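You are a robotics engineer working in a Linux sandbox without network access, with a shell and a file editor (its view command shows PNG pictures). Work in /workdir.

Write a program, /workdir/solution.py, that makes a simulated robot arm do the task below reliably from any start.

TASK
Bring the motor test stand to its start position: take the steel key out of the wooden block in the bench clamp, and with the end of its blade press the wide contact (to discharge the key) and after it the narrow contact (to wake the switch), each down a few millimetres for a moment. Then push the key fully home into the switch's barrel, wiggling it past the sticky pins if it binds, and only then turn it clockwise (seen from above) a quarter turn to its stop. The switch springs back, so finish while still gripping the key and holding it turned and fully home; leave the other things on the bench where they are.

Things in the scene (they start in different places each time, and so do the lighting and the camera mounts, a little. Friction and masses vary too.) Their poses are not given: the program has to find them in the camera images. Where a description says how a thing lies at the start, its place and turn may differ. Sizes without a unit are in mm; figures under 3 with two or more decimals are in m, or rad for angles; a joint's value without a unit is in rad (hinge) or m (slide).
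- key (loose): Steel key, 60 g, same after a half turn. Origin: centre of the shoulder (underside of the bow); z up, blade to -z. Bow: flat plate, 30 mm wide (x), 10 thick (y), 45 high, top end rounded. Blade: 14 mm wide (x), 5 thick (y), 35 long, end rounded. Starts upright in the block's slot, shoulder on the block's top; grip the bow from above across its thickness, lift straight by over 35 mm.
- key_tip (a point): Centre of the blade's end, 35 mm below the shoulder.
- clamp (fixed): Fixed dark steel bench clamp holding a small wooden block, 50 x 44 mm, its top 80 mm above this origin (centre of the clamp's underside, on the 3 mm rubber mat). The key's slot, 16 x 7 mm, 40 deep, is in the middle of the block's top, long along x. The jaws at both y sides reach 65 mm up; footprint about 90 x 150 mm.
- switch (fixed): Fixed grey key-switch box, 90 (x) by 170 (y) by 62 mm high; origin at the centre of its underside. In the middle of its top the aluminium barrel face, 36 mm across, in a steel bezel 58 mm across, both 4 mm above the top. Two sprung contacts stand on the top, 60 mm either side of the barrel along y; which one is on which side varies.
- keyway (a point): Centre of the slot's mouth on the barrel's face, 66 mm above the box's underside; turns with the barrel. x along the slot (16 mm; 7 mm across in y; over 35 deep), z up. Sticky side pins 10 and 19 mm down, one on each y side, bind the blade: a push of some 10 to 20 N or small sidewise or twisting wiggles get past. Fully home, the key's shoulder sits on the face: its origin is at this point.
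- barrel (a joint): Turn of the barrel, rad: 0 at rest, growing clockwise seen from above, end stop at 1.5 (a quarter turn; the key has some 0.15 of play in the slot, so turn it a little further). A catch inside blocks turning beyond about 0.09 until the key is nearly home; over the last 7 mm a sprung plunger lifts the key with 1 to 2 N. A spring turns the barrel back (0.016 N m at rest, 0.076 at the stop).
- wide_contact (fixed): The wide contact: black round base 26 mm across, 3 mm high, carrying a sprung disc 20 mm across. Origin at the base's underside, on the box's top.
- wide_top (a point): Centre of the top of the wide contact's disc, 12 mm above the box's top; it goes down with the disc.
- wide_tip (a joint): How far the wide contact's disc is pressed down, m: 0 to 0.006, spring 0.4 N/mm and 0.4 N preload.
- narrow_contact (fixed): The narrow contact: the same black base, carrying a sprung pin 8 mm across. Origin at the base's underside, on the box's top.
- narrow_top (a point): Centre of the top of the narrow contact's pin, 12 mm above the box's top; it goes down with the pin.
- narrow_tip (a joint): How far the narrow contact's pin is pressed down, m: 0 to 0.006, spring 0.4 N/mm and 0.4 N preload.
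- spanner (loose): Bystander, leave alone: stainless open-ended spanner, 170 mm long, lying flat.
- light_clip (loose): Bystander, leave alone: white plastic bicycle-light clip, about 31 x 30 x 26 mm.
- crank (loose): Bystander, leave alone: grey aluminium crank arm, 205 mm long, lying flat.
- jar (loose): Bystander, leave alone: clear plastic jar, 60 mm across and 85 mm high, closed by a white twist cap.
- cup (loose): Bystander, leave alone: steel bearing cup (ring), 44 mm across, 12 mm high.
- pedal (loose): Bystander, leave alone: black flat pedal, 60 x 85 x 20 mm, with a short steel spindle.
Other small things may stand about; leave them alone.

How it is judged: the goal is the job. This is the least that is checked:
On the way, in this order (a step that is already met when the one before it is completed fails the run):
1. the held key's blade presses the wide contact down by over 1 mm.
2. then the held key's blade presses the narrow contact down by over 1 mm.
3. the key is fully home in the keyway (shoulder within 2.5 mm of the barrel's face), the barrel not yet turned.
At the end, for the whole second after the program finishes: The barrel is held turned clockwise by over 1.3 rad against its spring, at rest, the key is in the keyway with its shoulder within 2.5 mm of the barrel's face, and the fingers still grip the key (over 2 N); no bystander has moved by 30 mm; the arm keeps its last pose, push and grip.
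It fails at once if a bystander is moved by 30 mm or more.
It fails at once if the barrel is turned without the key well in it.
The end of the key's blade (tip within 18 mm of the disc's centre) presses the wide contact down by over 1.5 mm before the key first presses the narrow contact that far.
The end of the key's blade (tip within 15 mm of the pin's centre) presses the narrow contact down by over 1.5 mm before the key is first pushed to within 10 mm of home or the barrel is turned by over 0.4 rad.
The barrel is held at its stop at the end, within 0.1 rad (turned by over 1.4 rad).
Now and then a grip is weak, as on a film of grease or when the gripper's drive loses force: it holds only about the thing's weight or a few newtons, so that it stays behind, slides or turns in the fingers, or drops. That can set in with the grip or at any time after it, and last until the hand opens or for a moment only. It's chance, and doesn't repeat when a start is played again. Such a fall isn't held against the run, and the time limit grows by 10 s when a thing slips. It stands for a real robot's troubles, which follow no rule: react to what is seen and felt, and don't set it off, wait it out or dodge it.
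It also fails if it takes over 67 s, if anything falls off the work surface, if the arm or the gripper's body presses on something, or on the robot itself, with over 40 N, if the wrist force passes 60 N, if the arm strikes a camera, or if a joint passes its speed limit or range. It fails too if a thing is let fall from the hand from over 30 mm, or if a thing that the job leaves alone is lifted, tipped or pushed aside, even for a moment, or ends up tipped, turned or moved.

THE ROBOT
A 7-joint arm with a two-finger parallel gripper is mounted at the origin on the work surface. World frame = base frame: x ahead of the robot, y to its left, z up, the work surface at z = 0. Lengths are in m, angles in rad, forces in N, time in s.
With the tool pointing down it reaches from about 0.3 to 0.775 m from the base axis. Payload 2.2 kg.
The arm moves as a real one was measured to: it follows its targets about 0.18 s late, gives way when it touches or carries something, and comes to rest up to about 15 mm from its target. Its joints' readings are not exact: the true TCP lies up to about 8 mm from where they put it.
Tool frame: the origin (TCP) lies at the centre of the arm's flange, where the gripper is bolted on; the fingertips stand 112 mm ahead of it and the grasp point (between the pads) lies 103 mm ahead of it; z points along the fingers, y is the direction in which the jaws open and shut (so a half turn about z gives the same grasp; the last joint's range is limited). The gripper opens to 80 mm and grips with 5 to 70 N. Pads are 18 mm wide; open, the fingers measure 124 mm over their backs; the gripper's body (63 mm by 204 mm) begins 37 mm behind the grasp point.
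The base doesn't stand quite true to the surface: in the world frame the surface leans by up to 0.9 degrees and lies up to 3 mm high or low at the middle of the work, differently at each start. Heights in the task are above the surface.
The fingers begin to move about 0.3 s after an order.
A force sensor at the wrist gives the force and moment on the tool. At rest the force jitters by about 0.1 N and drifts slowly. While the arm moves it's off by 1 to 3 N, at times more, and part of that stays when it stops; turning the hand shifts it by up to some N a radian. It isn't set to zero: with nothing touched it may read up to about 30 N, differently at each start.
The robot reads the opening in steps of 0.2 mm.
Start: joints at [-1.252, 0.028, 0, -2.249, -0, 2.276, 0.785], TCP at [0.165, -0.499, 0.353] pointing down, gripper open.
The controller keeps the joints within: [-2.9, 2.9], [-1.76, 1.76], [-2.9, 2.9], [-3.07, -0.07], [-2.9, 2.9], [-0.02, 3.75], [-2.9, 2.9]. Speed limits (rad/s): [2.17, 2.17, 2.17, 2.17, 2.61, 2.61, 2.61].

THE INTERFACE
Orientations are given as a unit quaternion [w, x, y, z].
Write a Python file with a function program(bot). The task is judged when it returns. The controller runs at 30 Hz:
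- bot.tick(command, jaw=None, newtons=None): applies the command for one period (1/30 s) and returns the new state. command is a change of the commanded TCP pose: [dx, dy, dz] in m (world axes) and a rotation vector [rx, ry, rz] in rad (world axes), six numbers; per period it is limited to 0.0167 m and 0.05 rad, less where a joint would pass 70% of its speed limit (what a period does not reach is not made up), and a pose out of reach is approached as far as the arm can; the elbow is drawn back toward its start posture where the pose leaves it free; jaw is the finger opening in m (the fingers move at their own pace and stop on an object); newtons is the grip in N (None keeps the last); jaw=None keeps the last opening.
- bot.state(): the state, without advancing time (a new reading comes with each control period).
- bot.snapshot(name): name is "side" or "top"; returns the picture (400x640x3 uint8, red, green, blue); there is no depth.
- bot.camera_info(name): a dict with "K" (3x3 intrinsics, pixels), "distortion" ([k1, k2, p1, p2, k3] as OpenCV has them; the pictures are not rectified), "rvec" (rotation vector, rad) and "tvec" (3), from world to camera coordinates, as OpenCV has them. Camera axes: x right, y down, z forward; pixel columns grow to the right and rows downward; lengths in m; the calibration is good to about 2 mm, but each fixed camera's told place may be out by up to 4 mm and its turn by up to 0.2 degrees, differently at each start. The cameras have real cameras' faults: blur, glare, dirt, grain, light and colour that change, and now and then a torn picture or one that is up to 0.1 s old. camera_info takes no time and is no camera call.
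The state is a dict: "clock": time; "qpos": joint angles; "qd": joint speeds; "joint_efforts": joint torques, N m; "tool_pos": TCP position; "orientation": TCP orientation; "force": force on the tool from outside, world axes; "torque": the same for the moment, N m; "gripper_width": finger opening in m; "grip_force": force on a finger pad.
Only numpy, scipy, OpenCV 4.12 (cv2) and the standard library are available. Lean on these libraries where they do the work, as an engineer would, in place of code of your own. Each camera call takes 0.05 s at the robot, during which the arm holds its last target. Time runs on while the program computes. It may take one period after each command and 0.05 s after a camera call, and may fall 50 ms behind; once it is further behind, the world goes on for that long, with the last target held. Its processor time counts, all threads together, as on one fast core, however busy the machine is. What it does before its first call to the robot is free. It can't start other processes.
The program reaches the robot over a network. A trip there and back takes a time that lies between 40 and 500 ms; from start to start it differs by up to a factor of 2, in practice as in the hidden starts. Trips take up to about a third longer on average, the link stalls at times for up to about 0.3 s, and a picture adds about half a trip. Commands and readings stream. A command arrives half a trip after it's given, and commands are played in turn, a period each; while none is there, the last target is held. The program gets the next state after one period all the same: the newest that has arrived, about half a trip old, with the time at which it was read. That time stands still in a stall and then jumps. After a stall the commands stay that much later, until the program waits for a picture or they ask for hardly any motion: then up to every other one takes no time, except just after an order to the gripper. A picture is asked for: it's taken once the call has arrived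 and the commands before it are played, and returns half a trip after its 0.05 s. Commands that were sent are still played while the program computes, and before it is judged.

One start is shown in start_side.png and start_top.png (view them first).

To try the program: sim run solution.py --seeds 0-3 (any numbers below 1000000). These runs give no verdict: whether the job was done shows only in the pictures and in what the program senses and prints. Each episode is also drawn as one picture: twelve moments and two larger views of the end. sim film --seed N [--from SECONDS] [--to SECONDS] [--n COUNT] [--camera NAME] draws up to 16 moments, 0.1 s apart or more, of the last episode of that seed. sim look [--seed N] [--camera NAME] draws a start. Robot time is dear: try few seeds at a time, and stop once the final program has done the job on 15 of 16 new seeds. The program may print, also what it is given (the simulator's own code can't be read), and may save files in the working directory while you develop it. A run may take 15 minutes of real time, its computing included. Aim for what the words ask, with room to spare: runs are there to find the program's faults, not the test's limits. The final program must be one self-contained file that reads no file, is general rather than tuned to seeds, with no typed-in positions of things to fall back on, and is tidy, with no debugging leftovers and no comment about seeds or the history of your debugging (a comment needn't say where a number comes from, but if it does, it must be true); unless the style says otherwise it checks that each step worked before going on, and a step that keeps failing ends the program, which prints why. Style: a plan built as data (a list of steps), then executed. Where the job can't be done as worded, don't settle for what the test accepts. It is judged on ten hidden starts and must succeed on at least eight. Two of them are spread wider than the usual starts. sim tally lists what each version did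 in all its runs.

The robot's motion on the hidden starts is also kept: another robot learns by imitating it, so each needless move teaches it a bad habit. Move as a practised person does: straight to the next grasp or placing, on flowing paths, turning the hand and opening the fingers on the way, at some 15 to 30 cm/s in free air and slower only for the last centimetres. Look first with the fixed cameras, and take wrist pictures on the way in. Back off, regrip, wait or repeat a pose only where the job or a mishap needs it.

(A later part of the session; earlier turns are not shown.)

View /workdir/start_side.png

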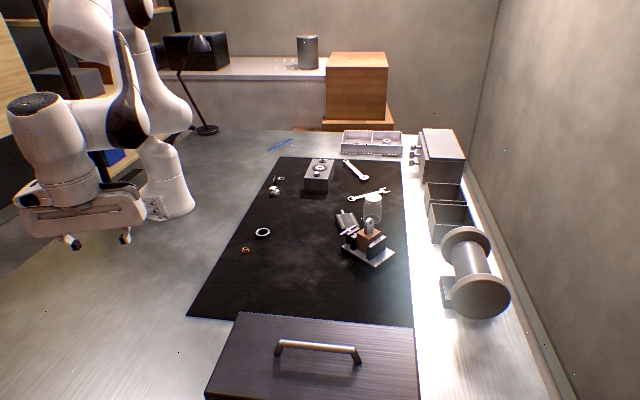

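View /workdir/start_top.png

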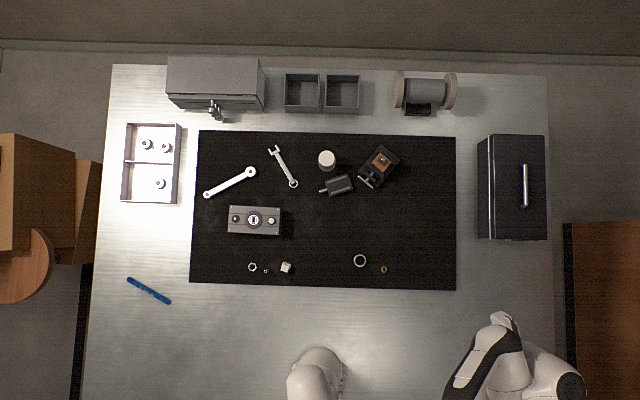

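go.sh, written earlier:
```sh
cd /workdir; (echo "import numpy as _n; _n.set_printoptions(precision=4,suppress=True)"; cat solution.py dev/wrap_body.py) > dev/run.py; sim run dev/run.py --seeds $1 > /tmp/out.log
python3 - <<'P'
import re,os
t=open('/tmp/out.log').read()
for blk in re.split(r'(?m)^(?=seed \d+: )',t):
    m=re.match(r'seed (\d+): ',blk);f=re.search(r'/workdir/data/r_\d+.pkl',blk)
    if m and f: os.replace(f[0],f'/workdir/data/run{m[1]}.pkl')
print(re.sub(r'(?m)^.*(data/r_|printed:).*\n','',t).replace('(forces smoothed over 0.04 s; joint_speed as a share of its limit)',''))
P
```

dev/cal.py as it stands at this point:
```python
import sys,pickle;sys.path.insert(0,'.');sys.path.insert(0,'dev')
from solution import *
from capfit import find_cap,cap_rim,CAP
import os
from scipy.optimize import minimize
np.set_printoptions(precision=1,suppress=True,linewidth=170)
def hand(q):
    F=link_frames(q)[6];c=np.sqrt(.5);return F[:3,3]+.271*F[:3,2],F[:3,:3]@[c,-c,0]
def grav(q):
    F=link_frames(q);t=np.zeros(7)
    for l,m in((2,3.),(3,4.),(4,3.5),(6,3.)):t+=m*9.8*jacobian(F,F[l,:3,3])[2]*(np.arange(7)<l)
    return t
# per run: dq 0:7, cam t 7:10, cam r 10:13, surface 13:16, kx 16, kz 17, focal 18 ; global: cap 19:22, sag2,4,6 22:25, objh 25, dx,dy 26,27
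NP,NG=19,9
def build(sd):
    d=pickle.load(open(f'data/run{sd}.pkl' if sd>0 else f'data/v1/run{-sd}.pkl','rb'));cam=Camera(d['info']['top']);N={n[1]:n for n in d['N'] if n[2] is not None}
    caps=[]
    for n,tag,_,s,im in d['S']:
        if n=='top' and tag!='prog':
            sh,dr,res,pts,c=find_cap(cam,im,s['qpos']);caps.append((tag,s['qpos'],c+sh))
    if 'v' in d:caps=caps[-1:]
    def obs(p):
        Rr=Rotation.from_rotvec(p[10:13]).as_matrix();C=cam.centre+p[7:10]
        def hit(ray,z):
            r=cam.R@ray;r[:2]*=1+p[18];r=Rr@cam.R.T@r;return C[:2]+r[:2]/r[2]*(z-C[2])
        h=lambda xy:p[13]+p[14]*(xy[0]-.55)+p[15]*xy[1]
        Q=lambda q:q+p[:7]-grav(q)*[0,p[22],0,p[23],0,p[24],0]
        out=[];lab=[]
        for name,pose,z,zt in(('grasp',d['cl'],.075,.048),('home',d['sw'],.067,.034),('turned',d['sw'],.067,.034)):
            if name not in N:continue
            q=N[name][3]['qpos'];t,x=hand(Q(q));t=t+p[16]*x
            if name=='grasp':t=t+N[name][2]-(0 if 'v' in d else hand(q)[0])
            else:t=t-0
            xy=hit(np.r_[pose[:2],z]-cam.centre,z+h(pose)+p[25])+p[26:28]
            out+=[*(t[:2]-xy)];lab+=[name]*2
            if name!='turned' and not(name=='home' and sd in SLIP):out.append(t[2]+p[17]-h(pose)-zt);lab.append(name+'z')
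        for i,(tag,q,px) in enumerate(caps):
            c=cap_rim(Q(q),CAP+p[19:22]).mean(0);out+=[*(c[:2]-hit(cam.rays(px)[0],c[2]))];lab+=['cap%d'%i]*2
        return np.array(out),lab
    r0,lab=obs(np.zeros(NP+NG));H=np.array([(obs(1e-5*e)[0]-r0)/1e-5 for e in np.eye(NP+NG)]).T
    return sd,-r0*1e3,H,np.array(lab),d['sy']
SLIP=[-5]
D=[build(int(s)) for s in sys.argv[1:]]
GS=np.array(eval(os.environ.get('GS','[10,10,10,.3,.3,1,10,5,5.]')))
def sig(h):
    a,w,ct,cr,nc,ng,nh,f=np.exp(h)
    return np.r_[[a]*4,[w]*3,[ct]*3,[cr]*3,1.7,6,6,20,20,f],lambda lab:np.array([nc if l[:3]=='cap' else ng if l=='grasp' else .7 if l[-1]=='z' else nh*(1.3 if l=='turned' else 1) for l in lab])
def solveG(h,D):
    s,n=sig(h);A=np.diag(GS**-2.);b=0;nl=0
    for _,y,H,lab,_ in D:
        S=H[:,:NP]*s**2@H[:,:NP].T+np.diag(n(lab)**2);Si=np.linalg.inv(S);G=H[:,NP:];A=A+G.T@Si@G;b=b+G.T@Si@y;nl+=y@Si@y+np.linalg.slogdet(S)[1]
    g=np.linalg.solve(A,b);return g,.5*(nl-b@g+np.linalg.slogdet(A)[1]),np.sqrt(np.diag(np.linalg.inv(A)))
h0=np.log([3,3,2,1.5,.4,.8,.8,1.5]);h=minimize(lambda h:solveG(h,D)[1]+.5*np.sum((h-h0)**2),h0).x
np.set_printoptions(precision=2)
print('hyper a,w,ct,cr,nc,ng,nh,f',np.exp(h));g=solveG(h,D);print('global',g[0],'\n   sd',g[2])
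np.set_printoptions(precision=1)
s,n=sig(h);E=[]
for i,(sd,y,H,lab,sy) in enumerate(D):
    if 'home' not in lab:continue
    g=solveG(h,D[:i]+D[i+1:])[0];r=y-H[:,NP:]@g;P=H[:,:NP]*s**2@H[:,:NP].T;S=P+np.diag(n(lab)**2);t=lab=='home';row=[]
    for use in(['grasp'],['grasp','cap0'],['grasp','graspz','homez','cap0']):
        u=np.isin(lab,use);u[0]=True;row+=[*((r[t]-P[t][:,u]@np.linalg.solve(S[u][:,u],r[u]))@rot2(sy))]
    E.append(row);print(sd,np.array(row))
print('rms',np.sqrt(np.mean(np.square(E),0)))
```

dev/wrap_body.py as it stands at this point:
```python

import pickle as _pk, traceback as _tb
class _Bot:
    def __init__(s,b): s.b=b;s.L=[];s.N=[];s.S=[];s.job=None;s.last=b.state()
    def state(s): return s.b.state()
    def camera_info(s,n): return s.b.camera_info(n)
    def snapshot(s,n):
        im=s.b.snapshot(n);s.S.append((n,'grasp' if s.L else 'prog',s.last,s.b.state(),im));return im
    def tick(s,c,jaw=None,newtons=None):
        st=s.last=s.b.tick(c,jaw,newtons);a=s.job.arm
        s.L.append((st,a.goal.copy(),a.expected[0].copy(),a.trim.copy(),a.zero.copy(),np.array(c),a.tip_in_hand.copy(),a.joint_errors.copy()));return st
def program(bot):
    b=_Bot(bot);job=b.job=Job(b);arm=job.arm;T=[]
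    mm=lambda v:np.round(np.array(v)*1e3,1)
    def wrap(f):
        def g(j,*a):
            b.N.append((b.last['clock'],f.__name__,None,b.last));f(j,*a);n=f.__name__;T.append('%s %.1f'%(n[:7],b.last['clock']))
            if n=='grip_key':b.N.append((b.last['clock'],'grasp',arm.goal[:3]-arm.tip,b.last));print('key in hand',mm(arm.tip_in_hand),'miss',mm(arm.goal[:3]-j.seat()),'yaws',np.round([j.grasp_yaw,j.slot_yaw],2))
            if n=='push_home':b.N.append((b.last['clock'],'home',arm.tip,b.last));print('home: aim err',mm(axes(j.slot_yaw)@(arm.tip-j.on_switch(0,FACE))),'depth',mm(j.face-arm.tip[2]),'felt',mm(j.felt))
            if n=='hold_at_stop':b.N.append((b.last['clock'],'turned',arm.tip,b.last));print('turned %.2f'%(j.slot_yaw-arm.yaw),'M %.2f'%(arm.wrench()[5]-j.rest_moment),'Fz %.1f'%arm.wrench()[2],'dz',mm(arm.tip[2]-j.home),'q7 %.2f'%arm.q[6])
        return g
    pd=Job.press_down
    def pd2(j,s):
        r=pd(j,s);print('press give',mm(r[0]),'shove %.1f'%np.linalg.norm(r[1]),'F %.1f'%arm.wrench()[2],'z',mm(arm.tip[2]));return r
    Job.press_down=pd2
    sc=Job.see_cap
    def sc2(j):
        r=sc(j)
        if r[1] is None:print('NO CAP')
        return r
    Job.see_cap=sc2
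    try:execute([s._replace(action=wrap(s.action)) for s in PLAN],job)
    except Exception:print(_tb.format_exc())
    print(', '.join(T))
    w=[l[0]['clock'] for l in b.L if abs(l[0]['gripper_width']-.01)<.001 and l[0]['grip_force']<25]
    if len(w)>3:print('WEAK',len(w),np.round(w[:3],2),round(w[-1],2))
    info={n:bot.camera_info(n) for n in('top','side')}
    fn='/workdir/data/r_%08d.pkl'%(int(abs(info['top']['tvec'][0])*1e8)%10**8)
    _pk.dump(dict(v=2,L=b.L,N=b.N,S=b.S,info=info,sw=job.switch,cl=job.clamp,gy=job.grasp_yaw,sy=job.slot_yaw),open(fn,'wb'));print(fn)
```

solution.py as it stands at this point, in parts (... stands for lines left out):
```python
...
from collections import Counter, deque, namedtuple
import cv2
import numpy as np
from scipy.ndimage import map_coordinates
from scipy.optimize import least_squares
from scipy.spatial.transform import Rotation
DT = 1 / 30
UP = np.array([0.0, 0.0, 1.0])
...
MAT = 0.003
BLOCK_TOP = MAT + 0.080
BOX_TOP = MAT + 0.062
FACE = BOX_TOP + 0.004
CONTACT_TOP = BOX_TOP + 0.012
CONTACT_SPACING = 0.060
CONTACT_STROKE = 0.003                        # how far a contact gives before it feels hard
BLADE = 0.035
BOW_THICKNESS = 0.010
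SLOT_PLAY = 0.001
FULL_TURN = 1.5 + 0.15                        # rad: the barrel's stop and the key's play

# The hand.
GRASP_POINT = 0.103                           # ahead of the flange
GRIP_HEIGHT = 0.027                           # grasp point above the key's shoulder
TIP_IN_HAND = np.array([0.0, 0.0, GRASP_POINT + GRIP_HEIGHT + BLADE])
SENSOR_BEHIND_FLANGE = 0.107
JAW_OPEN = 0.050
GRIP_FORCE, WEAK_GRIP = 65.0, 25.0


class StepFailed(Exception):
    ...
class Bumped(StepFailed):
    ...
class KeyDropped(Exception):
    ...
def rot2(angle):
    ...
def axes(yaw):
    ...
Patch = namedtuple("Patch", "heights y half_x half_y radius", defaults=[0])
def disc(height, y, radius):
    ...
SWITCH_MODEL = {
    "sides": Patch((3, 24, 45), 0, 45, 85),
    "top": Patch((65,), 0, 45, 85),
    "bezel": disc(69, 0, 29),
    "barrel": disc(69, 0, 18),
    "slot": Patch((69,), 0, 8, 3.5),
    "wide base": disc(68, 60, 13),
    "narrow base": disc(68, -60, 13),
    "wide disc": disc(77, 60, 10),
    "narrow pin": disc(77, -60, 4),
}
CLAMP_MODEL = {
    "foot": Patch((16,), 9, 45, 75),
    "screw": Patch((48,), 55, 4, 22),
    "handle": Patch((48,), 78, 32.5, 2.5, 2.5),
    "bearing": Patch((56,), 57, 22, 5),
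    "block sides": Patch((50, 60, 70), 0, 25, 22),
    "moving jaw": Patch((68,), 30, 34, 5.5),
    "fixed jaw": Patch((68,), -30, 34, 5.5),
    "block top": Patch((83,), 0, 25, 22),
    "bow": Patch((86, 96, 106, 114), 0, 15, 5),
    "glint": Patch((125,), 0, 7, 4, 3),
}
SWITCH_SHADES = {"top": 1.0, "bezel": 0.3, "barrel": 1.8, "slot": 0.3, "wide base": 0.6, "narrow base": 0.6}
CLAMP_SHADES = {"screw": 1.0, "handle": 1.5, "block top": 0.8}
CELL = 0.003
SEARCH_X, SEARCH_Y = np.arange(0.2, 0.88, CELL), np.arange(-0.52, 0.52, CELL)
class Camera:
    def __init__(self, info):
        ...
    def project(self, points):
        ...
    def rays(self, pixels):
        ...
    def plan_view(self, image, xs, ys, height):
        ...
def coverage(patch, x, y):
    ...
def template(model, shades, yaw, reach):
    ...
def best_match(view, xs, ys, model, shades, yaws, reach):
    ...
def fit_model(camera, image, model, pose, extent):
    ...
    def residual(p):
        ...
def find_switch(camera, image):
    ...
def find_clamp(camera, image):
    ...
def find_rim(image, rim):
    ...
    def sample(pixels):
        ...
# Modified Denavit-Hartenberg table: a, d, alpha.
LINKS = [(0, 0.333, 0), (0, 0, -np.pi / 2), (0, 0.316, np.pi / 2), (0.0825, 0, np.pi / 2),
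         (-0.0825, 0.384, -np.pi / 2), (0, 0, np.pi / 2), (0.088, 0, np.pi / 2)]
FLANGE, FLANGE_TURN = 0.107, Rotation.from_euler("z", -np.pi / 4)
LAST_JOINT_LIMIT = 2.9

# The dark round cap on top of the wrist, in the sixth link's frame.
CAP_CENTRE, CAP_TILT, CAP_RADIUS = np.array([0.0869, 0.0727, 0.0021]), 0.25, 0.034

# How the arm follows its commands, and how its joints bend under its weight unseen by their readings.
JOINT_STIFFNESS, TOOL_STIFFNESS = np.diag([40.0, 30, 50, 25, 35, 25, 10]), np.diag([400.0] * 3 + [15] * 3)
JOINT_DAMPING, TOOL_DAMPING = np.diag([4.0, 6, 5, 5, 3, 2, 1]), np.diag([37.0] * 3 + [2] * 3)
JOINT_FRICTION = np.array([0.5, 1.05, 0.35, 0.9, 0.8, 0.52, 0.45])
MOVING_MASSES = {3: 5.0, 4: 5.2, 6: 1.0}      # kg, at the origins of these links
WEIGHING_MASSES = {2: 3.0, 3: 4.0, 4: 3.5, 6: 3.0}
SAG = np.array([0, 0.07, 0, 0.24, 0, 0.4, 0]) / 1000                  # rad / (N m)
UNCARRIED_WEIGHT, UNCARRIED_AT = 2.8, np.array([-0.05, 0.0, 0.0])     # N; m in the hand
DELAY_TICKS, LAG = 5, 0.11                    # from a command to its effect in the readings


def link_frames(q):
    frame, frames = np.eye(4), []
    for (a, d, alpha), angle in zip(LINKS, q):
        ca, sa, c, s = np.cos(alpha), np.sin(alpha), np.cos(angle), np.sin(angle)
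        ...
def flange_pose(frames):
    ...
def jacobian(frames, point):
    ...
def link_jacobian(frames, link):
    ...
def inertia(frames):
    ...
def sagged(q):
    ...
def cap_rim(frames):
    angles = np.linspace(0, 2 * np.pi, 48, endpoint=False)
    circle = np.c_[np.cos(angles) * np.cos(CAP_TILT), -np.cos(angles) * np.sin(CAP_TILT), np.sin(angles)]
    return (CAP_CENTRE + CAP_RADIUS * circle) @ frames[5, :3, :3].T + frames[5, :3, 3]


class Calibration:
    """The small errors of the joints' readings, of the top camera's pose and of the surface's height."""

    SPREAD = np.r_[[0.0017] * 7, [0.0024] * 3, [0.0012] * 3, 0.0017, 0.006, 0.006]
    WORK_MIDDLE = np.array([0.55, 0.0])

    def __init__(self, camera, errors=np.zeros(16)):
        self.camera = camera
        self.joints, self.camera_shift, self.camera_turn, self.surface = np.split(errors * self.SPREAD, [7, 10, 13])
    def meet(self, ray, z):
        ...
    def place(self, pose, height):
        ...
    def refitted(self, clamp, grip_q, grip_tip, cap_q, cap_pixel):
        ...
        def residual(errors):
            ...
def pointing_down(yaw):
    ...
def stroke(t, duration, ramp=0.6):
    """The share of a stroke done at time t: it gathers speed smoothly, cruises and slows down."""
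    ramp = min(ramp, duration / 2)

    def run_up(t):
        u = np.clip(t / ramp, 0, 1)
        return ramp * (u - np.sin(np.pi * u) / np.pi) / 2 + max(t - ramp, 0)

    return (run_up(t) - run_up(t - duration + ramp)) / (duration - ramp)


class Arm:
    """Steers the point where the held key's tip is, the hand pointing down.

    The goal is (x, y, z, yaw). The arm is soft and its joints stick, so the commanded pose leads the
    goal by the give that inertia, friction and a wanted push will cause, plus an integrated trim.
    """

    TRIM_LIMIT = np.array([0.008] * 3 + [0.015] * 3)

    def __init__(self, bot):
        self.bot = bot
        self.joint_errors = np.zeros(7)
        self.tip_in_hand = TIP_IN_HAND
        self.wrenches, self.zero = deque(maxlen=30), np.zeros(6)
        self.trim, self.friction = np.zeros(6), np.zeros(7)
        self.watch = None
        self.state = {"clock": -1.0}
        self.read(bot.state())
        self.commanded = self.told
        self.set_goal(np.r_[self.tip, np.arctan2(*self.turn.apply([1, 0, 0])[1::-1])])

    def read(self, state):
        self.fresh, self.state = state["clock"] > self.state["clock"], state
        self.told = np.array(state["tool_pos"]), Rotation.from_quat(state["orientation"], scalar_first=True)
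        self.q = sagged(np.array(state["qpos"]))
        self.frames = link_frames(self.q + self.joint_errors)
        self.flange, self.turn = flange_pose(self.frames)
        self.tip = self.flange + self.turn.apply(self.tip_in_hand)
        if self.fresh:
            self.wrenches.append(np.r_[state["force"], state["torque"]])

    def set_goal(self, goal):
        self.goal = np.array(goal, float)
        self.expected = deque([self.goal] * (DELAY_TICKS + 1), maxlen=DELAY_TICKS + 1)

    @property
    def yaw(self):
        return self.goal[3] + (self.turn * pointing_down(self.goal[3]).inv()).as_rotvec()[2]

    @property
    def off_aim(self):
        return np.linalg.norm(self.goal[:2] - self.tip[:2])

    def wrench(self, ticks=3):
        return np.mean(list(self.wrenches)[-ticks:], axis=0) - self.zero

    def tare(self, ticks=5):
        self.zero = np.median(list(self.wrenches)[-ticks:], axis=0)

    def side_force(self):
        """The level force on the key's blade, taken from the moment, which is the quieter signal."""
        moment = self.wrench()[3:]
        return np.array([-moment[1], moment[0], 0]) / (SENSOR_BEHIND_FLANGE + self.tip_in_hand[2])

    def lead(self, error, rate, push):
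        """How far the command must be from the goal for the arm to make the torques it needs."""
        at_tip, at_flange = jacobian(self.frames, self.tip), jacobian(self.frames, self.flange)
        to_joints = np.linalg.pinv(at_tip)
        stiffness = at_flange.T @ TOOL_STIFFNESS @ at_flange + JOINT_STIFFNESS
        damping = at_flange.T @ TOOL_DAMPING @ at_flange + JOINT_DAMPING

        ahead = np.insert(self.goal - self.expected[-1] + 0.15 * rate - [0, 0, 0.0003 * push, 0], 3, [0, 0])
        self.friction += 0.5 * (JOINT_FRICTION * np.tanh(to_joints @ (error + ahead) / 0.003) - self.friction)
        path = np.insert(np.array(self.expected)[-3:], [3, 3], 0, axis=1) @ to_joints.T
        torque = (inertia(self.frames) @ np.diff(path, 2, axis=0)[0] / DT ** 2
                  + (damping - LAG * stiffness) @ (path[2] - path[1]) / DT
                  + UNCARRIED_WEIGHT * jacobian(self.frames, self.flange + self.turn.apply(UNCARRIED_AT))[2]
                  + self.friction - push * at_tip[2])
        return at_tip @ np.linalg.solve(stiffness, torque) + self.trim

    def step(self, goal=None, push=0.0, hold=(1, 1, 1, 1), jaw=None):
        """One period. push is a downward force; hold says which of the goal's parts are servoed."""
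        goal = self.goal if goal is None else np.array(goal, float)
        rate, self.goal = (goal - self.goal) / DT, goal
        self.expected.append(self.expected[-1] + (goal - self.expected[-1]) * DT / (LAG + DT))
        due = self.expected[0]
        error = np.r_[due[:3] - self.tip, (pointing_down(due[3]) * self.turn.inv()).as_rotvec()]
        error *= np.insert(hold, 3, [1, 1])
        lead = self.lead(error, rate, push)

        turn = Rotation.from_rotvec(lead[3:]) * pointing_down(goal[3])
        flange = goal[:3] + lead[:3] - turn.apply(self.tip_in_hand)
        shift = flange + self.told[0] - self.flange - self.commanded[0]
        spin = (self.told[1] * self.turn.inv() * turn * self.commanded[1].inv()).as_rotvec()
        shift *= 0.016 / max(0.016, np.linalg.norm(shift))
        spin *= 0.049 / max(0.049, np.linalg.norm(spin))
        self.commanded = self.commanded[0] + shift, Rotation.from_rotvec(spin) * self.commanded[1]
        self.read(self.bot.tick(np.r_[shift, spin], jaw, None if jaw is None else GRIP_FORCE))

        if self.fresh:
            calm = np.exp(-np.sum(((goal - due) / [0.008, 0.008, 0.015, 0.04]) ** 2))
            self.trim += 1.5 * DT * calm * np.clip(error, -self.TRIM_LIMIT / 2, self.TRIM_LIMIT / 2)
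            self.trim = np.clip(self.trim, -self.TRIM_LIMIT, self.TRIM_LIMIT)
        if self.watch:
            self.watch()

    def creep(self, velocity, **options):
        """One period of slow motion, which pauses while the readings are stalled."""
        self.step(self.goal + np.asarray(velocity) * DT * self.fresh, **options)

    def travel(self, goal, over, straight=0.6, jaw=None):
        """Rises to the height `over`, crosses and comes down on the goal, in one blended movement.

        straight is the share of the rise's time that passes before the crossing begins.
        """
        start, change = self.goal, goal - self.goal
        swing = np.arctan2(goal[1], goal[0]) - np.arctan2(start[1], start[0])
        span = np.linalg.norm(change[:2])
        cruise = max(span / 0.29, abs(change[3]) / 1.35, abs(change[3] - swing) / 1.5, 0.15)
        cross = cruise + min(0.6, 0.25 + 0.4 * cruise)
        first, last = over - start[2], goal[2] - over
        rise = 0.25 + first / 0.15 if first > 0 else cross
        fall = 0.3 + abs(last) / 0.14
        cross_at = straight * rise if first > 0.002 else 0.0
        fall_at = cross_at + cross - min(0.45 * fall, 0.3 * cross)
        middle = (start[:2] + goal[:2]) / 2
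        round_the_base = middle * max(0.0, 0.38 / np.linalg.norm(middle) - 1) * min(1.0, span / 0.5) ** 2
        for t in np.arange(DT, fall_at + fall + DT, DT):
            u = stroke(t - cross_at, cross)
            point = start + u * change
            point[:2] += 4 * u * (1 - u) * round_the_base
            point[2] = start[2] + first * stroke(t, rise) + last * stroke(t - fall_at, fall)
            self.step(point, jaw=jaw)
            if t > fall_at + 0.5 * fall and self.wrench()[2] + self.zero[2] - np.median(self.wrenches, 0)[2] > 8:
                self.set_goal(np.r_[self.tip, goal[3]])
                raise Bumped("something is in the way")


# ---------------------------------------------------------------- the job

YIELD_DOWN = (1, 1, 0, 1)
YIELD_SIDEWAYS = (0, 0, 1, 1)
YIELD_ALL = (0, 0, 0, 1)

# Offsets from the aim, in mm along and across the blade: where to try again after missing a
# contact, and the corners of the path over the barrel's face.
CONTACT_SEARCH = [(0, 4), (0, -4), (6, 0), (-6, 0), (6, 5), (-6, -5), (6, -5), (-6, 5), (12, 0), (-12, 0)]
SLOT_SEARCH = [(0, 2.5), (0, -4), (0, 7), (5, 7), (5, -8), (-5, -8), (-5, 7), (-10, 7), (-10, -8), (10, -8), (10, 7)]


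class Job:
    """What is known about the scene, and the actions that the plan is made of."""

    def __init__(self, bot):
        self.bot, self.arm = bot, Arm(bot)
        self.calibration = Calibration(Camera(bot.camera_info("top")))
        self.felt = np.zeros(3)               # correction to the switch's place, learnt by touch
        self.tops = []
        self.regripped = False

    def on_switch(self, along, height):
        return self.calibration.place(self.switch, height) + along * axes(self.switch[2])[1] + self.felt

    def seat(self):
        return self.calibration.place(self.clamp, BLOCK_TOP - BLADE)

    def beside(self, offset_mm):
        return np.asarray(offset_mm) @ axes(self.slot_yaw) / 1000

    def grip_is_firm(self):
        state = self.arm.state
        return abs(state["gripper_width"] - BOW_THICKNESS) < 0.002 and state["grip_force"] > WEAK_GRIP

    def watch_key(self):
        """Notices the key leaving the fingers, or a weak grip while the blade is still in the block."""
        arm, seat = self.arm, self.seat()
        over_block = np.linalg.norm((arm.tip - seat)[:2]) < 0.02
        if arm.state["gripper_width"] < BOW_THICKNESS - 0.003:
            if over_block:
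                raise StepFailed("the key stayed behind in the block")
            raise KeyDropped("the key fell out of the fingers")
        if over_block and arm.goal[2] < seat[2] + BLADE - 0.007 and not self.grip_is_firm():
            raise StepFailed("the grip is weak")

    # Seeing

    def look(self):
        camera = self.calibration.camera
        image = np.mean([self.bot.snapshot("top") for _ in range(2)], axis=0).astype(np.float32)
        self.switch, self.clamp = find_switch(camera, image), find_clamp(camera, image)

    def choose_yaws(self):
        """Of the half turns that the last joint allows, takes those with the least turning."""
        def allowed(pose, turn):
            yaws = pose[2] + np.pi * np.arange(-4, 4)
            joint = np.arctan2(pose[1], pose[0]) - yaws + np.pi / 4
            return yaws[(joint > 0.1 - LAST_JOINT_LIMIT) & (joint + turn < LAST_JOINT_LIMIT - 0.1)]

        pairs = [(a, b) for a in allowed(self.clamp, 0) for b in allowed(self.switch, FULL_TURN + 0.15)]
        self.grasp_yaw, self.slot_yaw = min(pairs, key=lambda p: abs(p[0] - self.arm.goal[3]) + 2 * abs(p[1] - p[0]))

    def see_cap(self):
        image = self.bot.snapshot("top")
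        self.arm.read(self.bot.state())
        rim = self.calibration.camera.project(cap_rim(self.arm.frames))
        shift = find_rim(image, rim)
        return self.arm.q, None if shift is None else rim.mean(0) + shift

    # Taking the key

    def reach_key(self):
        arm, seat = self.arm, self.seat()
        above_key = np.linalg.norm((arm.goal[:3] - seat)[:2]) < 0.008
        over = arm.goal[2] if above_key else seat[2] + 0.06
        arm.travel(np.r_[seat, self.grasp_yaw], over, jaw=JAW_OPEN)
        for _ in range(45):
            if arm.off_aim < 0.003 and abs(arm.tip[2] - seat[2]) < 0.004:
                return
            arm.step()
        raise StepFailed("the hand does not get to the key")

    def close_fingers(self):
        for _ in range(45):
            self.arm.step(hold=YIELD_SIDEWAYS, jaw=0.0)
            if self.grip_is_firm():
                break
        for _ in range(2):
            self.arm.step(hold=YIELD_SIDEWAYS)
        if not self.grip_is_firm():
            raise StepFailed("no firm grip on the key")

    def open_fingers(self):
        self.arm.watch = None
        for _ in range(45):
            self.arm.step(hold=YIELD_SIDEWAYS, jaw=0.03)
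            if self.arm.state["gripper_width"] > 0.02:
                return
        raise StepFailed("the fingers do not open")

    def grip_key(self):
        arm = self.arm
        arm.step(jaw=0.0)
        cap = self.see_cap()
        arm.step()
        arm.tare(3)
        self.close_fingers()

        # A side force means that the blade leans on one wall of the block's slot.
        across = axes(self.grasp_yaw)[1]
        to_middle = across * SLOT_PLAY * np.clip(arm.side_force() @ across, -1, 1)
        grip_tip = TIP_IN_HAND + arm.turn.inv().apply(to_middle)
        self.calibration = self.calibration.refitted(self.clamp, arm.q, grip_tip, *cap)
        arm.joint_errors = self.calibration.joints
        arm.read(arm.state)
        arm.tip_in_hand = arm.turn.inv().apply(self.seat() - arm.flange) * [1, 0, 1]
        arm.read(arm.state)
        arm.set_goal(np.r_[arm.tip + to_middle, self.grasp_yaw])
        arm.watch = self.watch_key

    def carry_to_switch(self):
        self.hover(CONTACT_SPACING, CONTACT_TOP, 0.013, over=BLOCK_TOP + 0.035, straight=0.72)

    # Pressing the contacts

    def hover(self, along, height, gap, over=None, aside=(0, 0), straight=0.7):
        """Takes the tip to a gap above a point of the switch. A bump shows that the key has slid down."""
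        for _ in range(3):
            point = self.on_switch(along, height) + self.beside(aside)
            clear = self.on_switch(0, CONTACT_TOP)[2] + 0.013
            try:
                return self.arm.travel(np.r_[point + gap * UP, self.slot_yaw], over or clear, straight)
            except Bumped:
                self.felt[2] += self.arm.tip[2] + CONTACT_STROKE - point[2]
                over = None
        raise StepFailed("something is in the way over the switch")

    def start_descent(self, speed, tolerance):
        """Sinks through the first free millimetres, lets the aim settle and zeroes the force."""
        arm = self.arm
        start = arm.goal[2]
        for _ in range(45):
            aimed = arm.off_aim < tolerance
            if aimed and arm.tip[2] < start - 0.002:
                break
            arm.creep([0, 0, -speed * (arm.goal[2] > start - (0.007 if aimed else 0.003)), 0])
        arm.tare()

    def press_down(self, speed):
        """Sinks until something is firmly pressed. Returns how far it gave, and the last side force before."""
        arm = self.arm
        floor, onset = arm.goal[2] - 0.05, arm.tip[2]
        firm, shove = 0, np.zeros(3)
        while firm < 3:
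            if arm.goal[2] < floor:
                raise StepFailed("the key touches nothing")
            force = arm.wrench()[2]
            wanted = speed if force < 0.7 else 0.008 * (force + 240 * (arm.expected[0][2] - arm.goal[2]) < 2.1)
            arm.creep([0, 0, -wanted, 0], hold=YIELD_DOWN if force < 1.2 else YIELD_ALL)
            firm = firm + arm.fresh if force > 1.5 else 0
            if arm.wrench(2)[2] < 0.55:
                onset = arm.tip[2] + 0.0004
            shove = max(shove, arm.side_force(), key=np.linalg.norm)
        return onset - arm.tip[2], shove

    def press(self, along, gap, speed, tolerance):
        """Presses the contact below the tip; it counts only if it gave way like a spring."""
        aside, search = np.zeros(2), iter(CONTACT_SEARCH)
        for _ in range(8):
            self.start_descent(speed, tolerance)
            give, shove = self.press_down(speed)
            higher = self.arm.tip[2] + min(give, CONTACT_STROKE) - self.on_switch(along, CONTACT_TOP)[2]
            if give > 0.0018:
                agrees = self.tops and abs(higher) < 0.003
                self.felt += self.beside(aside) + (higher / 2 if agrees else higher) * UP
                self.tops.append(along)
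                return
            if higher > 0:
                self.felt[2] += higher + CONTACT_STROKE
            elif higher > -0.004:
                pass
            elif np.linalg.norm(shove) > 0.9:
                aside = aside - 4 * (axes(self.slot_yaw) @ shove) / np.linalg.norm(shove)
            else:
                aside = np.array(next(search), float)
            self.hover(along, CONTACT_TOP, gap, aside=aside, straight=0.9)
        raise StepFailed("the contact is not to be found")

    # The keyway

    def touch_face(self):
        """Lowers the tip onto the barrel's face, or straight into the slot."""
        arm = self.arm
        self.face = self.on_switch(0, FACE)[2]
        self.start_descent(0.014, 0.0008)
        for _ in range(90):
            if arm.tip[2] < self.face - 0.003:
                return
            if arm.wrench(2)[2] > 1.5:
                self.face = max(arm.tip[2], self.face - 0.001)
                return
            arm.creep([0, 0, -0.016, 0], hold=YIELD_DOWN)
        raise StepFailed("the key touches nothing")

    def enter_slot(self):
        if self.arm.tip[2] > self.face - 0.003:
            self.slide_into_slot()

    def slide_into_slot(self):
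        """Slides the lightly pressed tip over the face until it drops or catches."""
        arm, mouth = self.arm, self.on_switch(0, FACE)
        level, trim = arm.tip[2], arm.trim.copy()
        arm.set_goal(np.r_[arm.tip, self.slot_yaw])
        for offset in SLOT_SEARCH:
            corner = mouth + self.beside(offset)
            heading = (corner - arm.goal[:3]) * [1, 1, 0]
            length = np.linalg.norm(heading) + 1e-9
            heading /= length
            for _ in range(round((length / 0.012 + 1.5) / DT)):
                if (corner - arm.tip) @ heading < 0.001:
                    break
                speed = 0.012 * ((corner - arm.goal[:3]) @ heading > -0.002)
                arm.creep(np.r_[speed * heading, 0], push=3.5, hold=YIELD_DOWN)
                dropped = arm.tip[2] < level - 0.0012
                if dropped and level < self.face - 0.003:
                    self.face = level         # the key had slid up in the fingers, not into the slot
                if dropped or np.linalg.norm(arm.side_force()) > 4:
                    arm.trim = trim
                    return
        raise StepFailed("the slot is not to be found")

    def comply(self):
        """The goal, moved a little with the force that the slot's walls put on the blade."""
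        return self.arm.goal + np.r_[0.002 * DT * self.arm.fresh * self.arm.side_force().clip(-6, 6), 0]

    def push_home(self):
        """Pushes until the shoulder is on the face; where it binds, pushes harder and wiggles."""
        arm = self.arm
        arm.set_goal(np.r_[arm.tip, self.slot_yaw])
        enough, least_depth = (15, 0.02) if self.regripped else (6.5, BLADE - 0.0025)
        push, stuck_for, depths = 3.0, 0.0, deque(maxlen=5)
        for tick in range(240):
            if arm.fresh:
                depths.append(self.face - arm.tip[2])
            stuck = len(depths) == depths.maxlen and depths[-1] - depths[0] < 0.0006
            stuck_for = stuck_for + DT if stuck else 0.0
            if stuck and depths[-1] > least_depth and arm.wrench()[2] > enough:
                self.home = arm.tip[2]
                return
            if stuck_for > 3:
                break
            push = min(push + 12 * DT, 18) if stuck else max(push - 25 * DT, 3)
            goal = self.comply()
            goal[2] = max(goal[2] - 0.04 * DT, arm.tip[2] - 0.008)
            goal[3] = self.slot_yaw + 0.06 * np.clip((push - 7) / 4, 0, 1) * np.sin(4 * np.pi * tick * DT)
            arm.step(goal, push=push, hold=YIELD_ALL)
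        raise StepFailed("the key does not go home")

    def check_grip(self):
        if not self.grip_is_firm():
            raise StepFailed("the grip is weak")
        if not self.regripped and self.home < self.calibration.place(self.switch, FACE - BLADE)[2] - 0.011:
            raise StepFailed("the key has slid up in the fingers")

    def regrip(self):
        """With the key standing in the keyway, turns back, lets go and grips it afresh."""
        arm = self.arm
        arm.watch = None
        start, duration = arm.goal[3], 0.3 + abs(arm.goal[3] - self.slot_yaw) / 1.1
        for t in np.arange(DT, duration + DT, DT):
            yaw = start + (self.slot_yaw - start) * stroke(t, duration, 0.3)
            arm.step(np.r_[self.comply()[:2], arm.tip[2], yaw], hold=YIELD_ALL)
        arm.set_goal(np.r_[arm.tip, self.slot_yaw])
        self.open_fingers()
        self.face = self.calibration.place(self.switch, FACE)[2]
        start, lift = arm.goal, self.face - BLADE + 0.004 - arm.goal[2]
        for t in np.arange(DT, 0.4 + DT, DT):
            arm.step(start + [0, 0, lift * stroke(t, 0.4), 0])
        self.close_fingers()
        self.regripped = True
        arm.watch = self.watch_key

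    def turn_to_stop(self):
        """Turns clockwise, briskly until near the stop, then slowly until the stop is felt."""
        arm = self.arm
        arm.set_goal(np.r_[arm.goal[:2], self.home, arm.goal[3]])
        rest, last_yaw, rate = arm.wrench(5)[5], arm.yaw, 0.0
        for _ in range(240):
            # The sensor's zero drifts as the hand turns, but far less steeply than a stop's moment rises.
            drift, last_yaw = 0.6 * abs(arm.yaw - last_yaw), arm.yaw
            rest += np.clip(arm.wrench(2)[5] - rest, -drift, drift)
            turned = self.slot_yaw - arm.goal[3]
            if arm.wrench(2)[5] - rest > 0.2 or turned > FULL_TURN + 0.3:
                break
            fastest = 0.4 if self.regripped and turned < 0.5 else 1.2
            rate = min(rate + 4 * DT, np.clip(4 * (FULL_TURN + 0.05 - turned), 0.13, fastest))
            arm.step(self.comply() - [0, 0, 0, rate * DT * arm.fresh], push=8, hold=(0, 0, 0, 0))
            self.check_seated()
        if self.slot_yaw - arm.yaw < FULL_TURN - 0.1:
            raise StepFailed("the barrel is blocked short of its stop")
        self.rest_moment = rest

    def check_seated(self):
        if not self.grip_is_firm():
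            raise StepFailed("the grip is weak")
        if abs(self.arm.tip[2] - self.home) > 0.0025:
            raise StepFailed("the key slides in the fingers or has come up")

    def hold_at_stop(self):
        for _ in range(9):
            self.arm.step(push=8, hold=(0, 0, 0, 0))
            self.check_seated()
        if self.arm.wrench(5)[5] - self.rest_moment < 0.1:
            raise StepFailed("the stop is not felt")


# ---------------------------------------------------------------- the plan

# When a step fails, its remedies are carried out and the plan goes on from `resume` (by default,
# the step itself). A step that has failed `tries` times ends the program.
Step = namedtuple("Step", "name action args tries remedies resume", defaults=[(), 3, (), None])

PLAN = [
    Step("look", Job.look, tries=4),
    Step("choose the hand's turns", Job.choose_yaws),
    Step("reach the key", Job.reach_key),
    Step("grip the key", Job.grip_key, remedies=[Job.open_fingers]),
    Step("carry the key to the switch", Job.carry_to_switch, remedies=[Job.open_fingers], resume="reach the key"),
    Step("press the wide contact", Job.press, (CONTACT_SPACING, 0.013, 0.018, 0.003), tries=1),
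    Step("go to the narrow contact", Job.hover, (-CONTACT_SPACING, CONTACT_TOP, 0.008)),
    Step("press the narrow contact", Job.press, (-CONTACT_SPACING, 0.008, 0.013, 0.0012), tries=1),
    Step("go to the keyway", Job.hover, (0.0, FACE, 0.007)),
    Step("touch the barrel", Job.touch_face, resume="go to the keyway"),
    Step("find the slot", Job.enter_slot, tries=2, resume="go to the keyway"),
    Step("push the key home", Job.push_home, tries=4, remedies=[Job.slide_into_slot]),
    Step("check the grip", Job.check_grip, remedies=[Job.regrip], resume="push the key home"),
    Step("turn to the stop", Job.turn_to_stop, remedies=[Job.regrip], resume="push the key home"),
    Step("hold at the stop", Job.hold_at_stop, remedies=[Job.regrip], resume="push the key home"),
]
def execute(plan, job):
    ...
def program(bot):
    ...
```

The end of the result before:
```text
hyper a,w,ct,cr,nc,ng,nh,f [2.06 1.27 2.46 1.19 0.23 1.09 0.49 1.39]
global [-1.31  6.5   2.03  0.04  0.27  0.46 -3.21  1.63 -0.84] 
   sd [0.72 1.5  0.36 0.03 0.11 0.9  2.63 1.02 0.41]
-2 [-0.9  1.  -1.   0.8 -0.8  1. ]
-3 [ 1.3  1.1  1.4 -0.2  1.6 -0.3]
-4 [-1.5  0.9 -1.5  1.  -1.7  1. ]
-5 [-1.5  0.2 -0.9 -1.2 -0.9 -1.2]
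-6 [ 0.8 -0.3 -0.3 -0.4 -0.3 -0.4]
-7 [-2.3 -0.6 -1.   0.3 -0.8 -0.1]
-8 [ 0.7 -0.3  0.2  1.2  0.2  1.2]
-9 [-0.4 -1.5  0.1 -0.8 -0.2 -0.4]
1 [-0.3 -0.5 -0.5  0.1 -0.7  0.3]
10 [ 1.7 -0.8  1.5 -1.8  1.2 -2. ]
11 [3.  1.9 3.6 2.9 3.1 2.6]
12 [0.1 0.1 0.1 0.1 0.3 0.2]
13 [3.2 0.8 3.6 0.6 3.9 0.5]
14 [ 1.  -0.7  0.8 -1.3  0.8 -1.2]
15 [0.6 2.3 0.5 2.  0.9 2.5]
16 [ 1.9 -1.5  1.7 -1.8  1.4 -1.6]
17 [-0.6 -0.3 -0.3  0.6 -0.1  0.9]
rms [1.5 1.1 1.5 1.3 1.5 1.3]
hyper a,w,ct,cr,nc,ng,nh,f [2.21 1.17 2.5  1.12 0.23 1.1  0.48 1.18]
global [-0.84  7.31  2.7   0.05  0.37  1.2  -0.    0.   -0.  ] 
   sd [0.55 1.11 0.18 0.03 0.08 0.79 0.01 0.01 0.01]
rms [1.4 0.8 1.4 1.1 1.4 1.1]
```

```bash
cd /workdir; L="-2 -3 -4 -5 -6 -7 -8 -9 1 10 11 12 13 14 15 16 17"; sed "s/t=lab=='home'/t=lab=='turned'/" dev/cal.py > dev/cal2.py;  GS="[10,10,10,.3,.3,1,.01,.01,.01]" python3 dev/cal2.py $L | tail -18
```

```text
-2 [-3.9 -3.   0.5  0.5  0.5  0.6]
-3 [3.4 1.9 4.5 1.8 4.6 1.6]
-4 [ 1.9  1.5 -0.1  0.  -0.   0.3]
-5 [0.6 3.  0.9 0.9 1.  0.9]
-6 [ 0.8 -0.4  0.4 -0.   0.4 -0.1]
-7 [2.1 1.8 4.1 3.2 4.2 2.6]
-8 [-1.4 -2.6 -0.1  0.6 -0.1  0.5]
-9 [6.8 5.7 0.  0.3 0.2 1.1]
1 [-3.3 -3.2 -2.1 -1.4 -2.2 -1.1]
10 [ 1.  -0.2 -0.6 -2.4 -0.7 -2.4]
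11 [5.7 4.3 3.3 2.7 3.4 2.9]
12 [1.7 1.3 1.5 0.6 1.5 0.6]
13 [5.3 4.2 0.9 0.4 1.2 0.2]
14 [-3.6 -4.2 -0.5 -2.  -0.5 -1.9]
15 [1.8 1.7 2.1 1.5 2.1 1.7]
16 [-4.6 -6.9  0.8 -2.7  0.7 -2.3]
17 [6.1 4.7 1.  1.1 1.1 1.3]
rms [3.7 3.5 1.9 1.6 2.  1.6]
```

```bash
cd /workdir; python3 - <<'E'
s=open('solution.py').read()
def rep(a,b):
    global s
    assert s.count(a)==1,a
    s=s.replace(a,b)
rep("[0.0869, 0.0727, 0.0021]","[0.0872, 0.0733, 0.0027]")
rep("[0, 0.07, 0, 0.24, 0, 0.4, 0]) / 1000 ","[0, 0.05, 0, 0.37, 0, 1.2, 0]) / 1000 ")
rep("np.r_[[0.0017] * 7, [0.0024] * 3,","np.r_[[0.0022] * 4, [0.0012] * 3, [0.0025] * 3,")
rep("GRIP_HEIGHT = 0.027","GRIP_HEIGHT = 0.025")
rep("UNCARRIED_AT = 2.8","UNCARRIED_AT = 2.3")
rep("DELAY_TICKS, LAG = 5, 0.11                    # from a command to its effect in the readings",
"LAG = 0.11                                    # s\nDELAYS = np.arange(3, 16)                     # periods that a command may take to show in the readings")
rep("        self.watch = None\n        self.state","        self.delay = 5.0\n        self.watch = None\n        self.state")
rep("deque([self.goal] * (DELAY_TICKS + 1), maxlen=DELAY_TICKS + 1)\n","""deque([self.goal] * (DELAYS[-1] + 1), maxlen=int(DELAYS[-1]) + 1)

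    @property
    def due(self):
        \"\"\"Where the newest reading should show the tip.\"\"\"
        return self.expected[-1 - round(self.delay)]
""")
rep("""        due = self.expected[0]
        error = np.r_[due[:3] - self.tip, (pointing_down(due[3]) * self.turn.inv()).as_rotvec()]
""","""        speed = np.linalg.norm(jacobian(self.frames, self.tip)[:3] @ self.state["qd"])
        if self.fresh and speed > 0.08 and not push:
            misses = np.linalg.norm(np.array(self.expected)[-1 - DELAYS, :3] - self.tip, axis=1)
            self.delay += 0.2 * (DELAYS[misses.argmin()] - self.delay)
        due = self.due
        error = np.r_[due[:3] - self.tip, (pointing_down(due[3]) * self.turn.inv()).as_rotvec()]
""")
rep("""calm = np.exp(-np.sum(((goal - due) / [0.008, 0.008, 0.015, 0.04]) ** 2))""","""calm = np.exp(-np.sum(((goal - due) / [0.005, 0.005, 0.010, 0.04]) ** 2) - (speed / 0.03) ** 2)""")
a=s.index("    def press_down");b=s.index("    # The keyway")
s=s[:a]+'''    def press_down(self, speed):
        """Sinks until something is firmly pressed.

        Returns the force met in the last millimetres before that, and the greatest side force on the way.
        """
        arm = self.arm
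        floor, firm, shove, trace = arm.goal[2] - 0.05, 0, np.zeros(3), []
        while firm < 2:
            if arm.goal[2] < floor:
                raise StepFailed("the key touches nothing")
            force = arm.wrench()[2]
            arm.creep([0, 0, -(speed if force < 0.7 else 0.008), 0], hold=YIELD_DOWN if force < 1.2 else YIELD_ALL)
            if arm.fresh:
                trace.append((arm.tip[2], arm.wrench(1)[2]))
                firm = firm + 1 if arm.wrench(2)[2] > 1.9 else 0
            if force < 1.3:
                shove = max(shove, arm.side_force(), key=np.linalg.norm)
        heights, forces = (np.array(trace) - [arm.tip[2], 0]).T
        free = np.median(np.r_[0, 0, forces[heights > CONTACT_STROKE + 0.0005]])
        last = forces[(heights > 0.0006) & (heights < 0.0022)]
        return (np.median(last) - min(free, 0.4) if len(last) else None), shove

    def press(self, along, gap, speed, tolerance):
        """Presses the contact below the tip; it counts only if it gave way like a spring."""
        aside, search = np.zeros(2), iter(CONTACT_SEARCH)
        for _ in range(8):
            self.start_descent(speed, tolerance)
            resistance, shove = self.press_down(speed)
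            higher = self.arm.tip[2] + CONTACT_STROKE - self.on_switch(along, CONTACT_TOP)[2]
            too_low, shoved = higher < -0.004, np.linalg.norm(shove)
            if resistance is not None and resistance > 0.5 and not (too_low and shoved > 1.0):
                agrees = self.contacts_pressed and abs(higher) < 0.003
                self.felt += self.beside(aside) + (higher / 2 if agrees else higher) * UP
                self.contacts_pressed += 1
                return
            if not too_low:                   # at a contact's height, but the feel was unclear
                self.felt[2] += max(higher, 0)
            elif shoved > 0.8:                # slid off the contact's edge
                aside = aside - 4 * (axes(self.slot_yaw) @ shove) / shoved
            else:
                aside = np.array(next(search), float)
            self.hover(along, CONTACT_TOP, gap, aside=aside, straight=0.9)
        raise StepFailed("the contact is not to be found")

'''+s[b:]
rep("self.tops = []","self.contacts_pressed = 0")
rep("0.018, 0.003)","0.016, 0.003)");rep("0.013, 0.0012)","0.013, 0.0015)");rep("start_descent(0.014, 0.0008)","start_descent(0.014, 0.0012)")
rep("jaw=0.03)","jaw=JAW_OPEN)")
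open('solution.py','w').write(s)
w=open('dev/wrap_body.py').read()
w=w.replace("a.expected[0].copy()","a.due.copy()").replace("print('press give',mm(r[0]),","print('press resist',r[0] and round(r[0],2),'delay %.1f'%arm.delay,")
w=w.replace("        st=s.last=s.b.tick(c,jaw,newtons)","        if jaw:s.weak=False\n        if s.weak:jaw,newtons=0.,5.\n        st=s.last=s.b.tick(c,jaw,newtons)").replace("s.job=None;","s.job=None;s.weak=False;")
w=w.replace("f.__name__,None,b.last));","f.__name__,None,b.last));inject(f.__name__,j,a);")
w=w.replace("    def wrap(f):","""    done=set()
    def inject(n,j,a):
        if n in done or (n=='hover' and n+'1' in INJ and a[0]!=0):return
        done.add(n)
        if n in INJ or n+'1' in INJ:
            v=INJ.get(n,INJ.get(n+'1'))
            if v=='weak':b.weak=True
            else:j.felt+=j.beside(v[:2])+UP*v[2]/1e3
    def wrap(f):""")
open('dev/wrap_body.py','w').write(w)
g=open('dev/go.sh').read().replace('(echo "import','(echo "INJ=${2:-dict()}; import').replace("f'/workdir/data/run{m[1]}.pkl'","f'/workdir/data/run{m[1]}.pkl'")
open('dev/go.sh','w').write(g)
E
mkdir -p data/v2; cp data/run*.pkl data/v2
bash dev/go.sh 18-18 "dict(hover=(0,5,0),push_home='weak')"; bash dev/go.sh 19-19 "dict(hover=(9,0,0),turn_to_stop='weak')"; bash dev/go.sh 20-20 "dict(hover1=(6,-5,0),carry_to_switch=(0,0,-18))"
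```

```text
seed 18: ran (30.96 s, 0.23 s of it while the program computed)
  peaks : {'wrist_N': 16.68, 'joint_speed': 0.61}
    key in hand [ -0.3  -0.  162. ] miss [-0.8 -1.   0. ] yaws [-0.67  0.08]
    press resist 0.96 delay 5.2 shove 0.2 F 2.7 z 77.4
    press resist -0.11 delay 6.0 shove 0.8 F 2.2 z 71.1
    press resist 0.21 delay 6.0 shove 0.3 F 2.0 z 71.1
    press resist 1.12 delay 6.0 shove 0.2 F 2.4 z 77.0
    home: aim err [ 0.3 -2.6] depth 34.9 felt [-0.1  1.   2.5]
    'check the grip': the grip is weak; trying again.
    home: aim err [ 0.6 -2.3] depth 35.2 felt [-0.1  1.   2.5]
    turned 1.74 M 0.31 Fz 10.7 dz 0.2 q7 2.24
    Done: the key is home and held at the barrel's stop.
    look 0.0, choose_ 0.0, reach_k 4.5, grip_ke 5.7, carry_t 7.7, press 9.0, hover 10.2, press 18.1, hover 19.2, touch_f 21.0, enter_s 21.0, push_ho 22.6, push_ho 25.9, check_g 25.9, turn_to 29.3, hold_at 29.6
    WEAK 62 [5.56 6.02 6.06] 24.76
seed 18 drawn, picture: /workdir/pics/film_48_18.png
1 run

seed 19: ran (52.23 s, 0.36 s of it while the program computed)
  peaks : {'wrist_N': 24.31, 'joint_speed': 0.43}
    key in hand [ -2.9  -0.  162. ] miss [-0.6 -1.1  0. ] yaws [-0.49  0.04]
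    press resist 1.12 delay 5.3 shove 0.3 F 2.1 z 71.9
    press resist -0.05 delay 5.1 shove 0.4 F 2.6 z 64.9
    press resist -0.04 delay 5.1 shove 0.4 F 2.6 z 64.9
    press resist -0.06 delay 5.1 shove 0.4 F 3.0 z 64.8
    press resist 0.69 delay 5.1 shove 0.7 F 2.8 z 61.9
    home: aim err [-16.4  -1.2] depth 34.9 felt [ 15.    0.6 -12.4]
    'turn to the stop': the grip is weak; trying again.
    home: aim err [-16.3  -1.8] depth 40.2 felt [ 15.    0.6 -12.4]
    turned 1.74 M 0.35 Fz 5.8 dz 0.4 q7 1.96
    Done: the key is home and held at the barrel's stop.
    look 0.0, choose_ 0.0, reach_k 4.8, grip_ke 5.8, carry_t 8.5, press 10.2, hover 11.5, press 23.3, hover 24.3, touch_f 26.1, enter_s 41.5, push_ho 43.1, check_g 43.1, push_ho 47.3, check_g 47.3, turn_to 50.5, hold_at 50.8
    WEAK 17 [ 5.73 43.18 43.2 ] 45.31
seed 19 drawn, picture: /workdir/pics/film_49_19.png
1 run

seed 20: ran (35.11 s, 0.3 s of it while the program computed)
  peaks : {'wrist_N': 13.73, 'joint_speed': 0.54}
    key in hand [  0.2   0.  163.4] miss [ 0.   0.1 -0. ] yaws [-0.37  0.49]
    press resist None delay 4.8 shove 0.3 F 2.0 z 75.9
    press resist 0.95 delay 4.8 shove 0.3 F 2.2 z 76.3
    press resist 1.19 delay 5.1 shove 0.3 F 2.5 z 75.2
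    home: aim err [-5.4  5.4] depth 34.4 felt [ 7.6 -1.6  1.8]
    turned 1.76 M 0.36 Fz 12.0 dz -0.4 q7 1.60
    Done: the key is home and held at the barrel's stop.
    look 0.0, choose_ 0.0, reach_k 4.0, grip_ke 5.0, carry_t 7.5, press 12.1, hover 13.4, press 14.9, hover 16.0, touch_f 17.8, enter_s 28.4, push_ho 30.5, check_g 30.5, turn_to 33.2, hold_at 33.6
seed 20 drawn, picture: /workdir/pics/film_50_20.png
1 run
```

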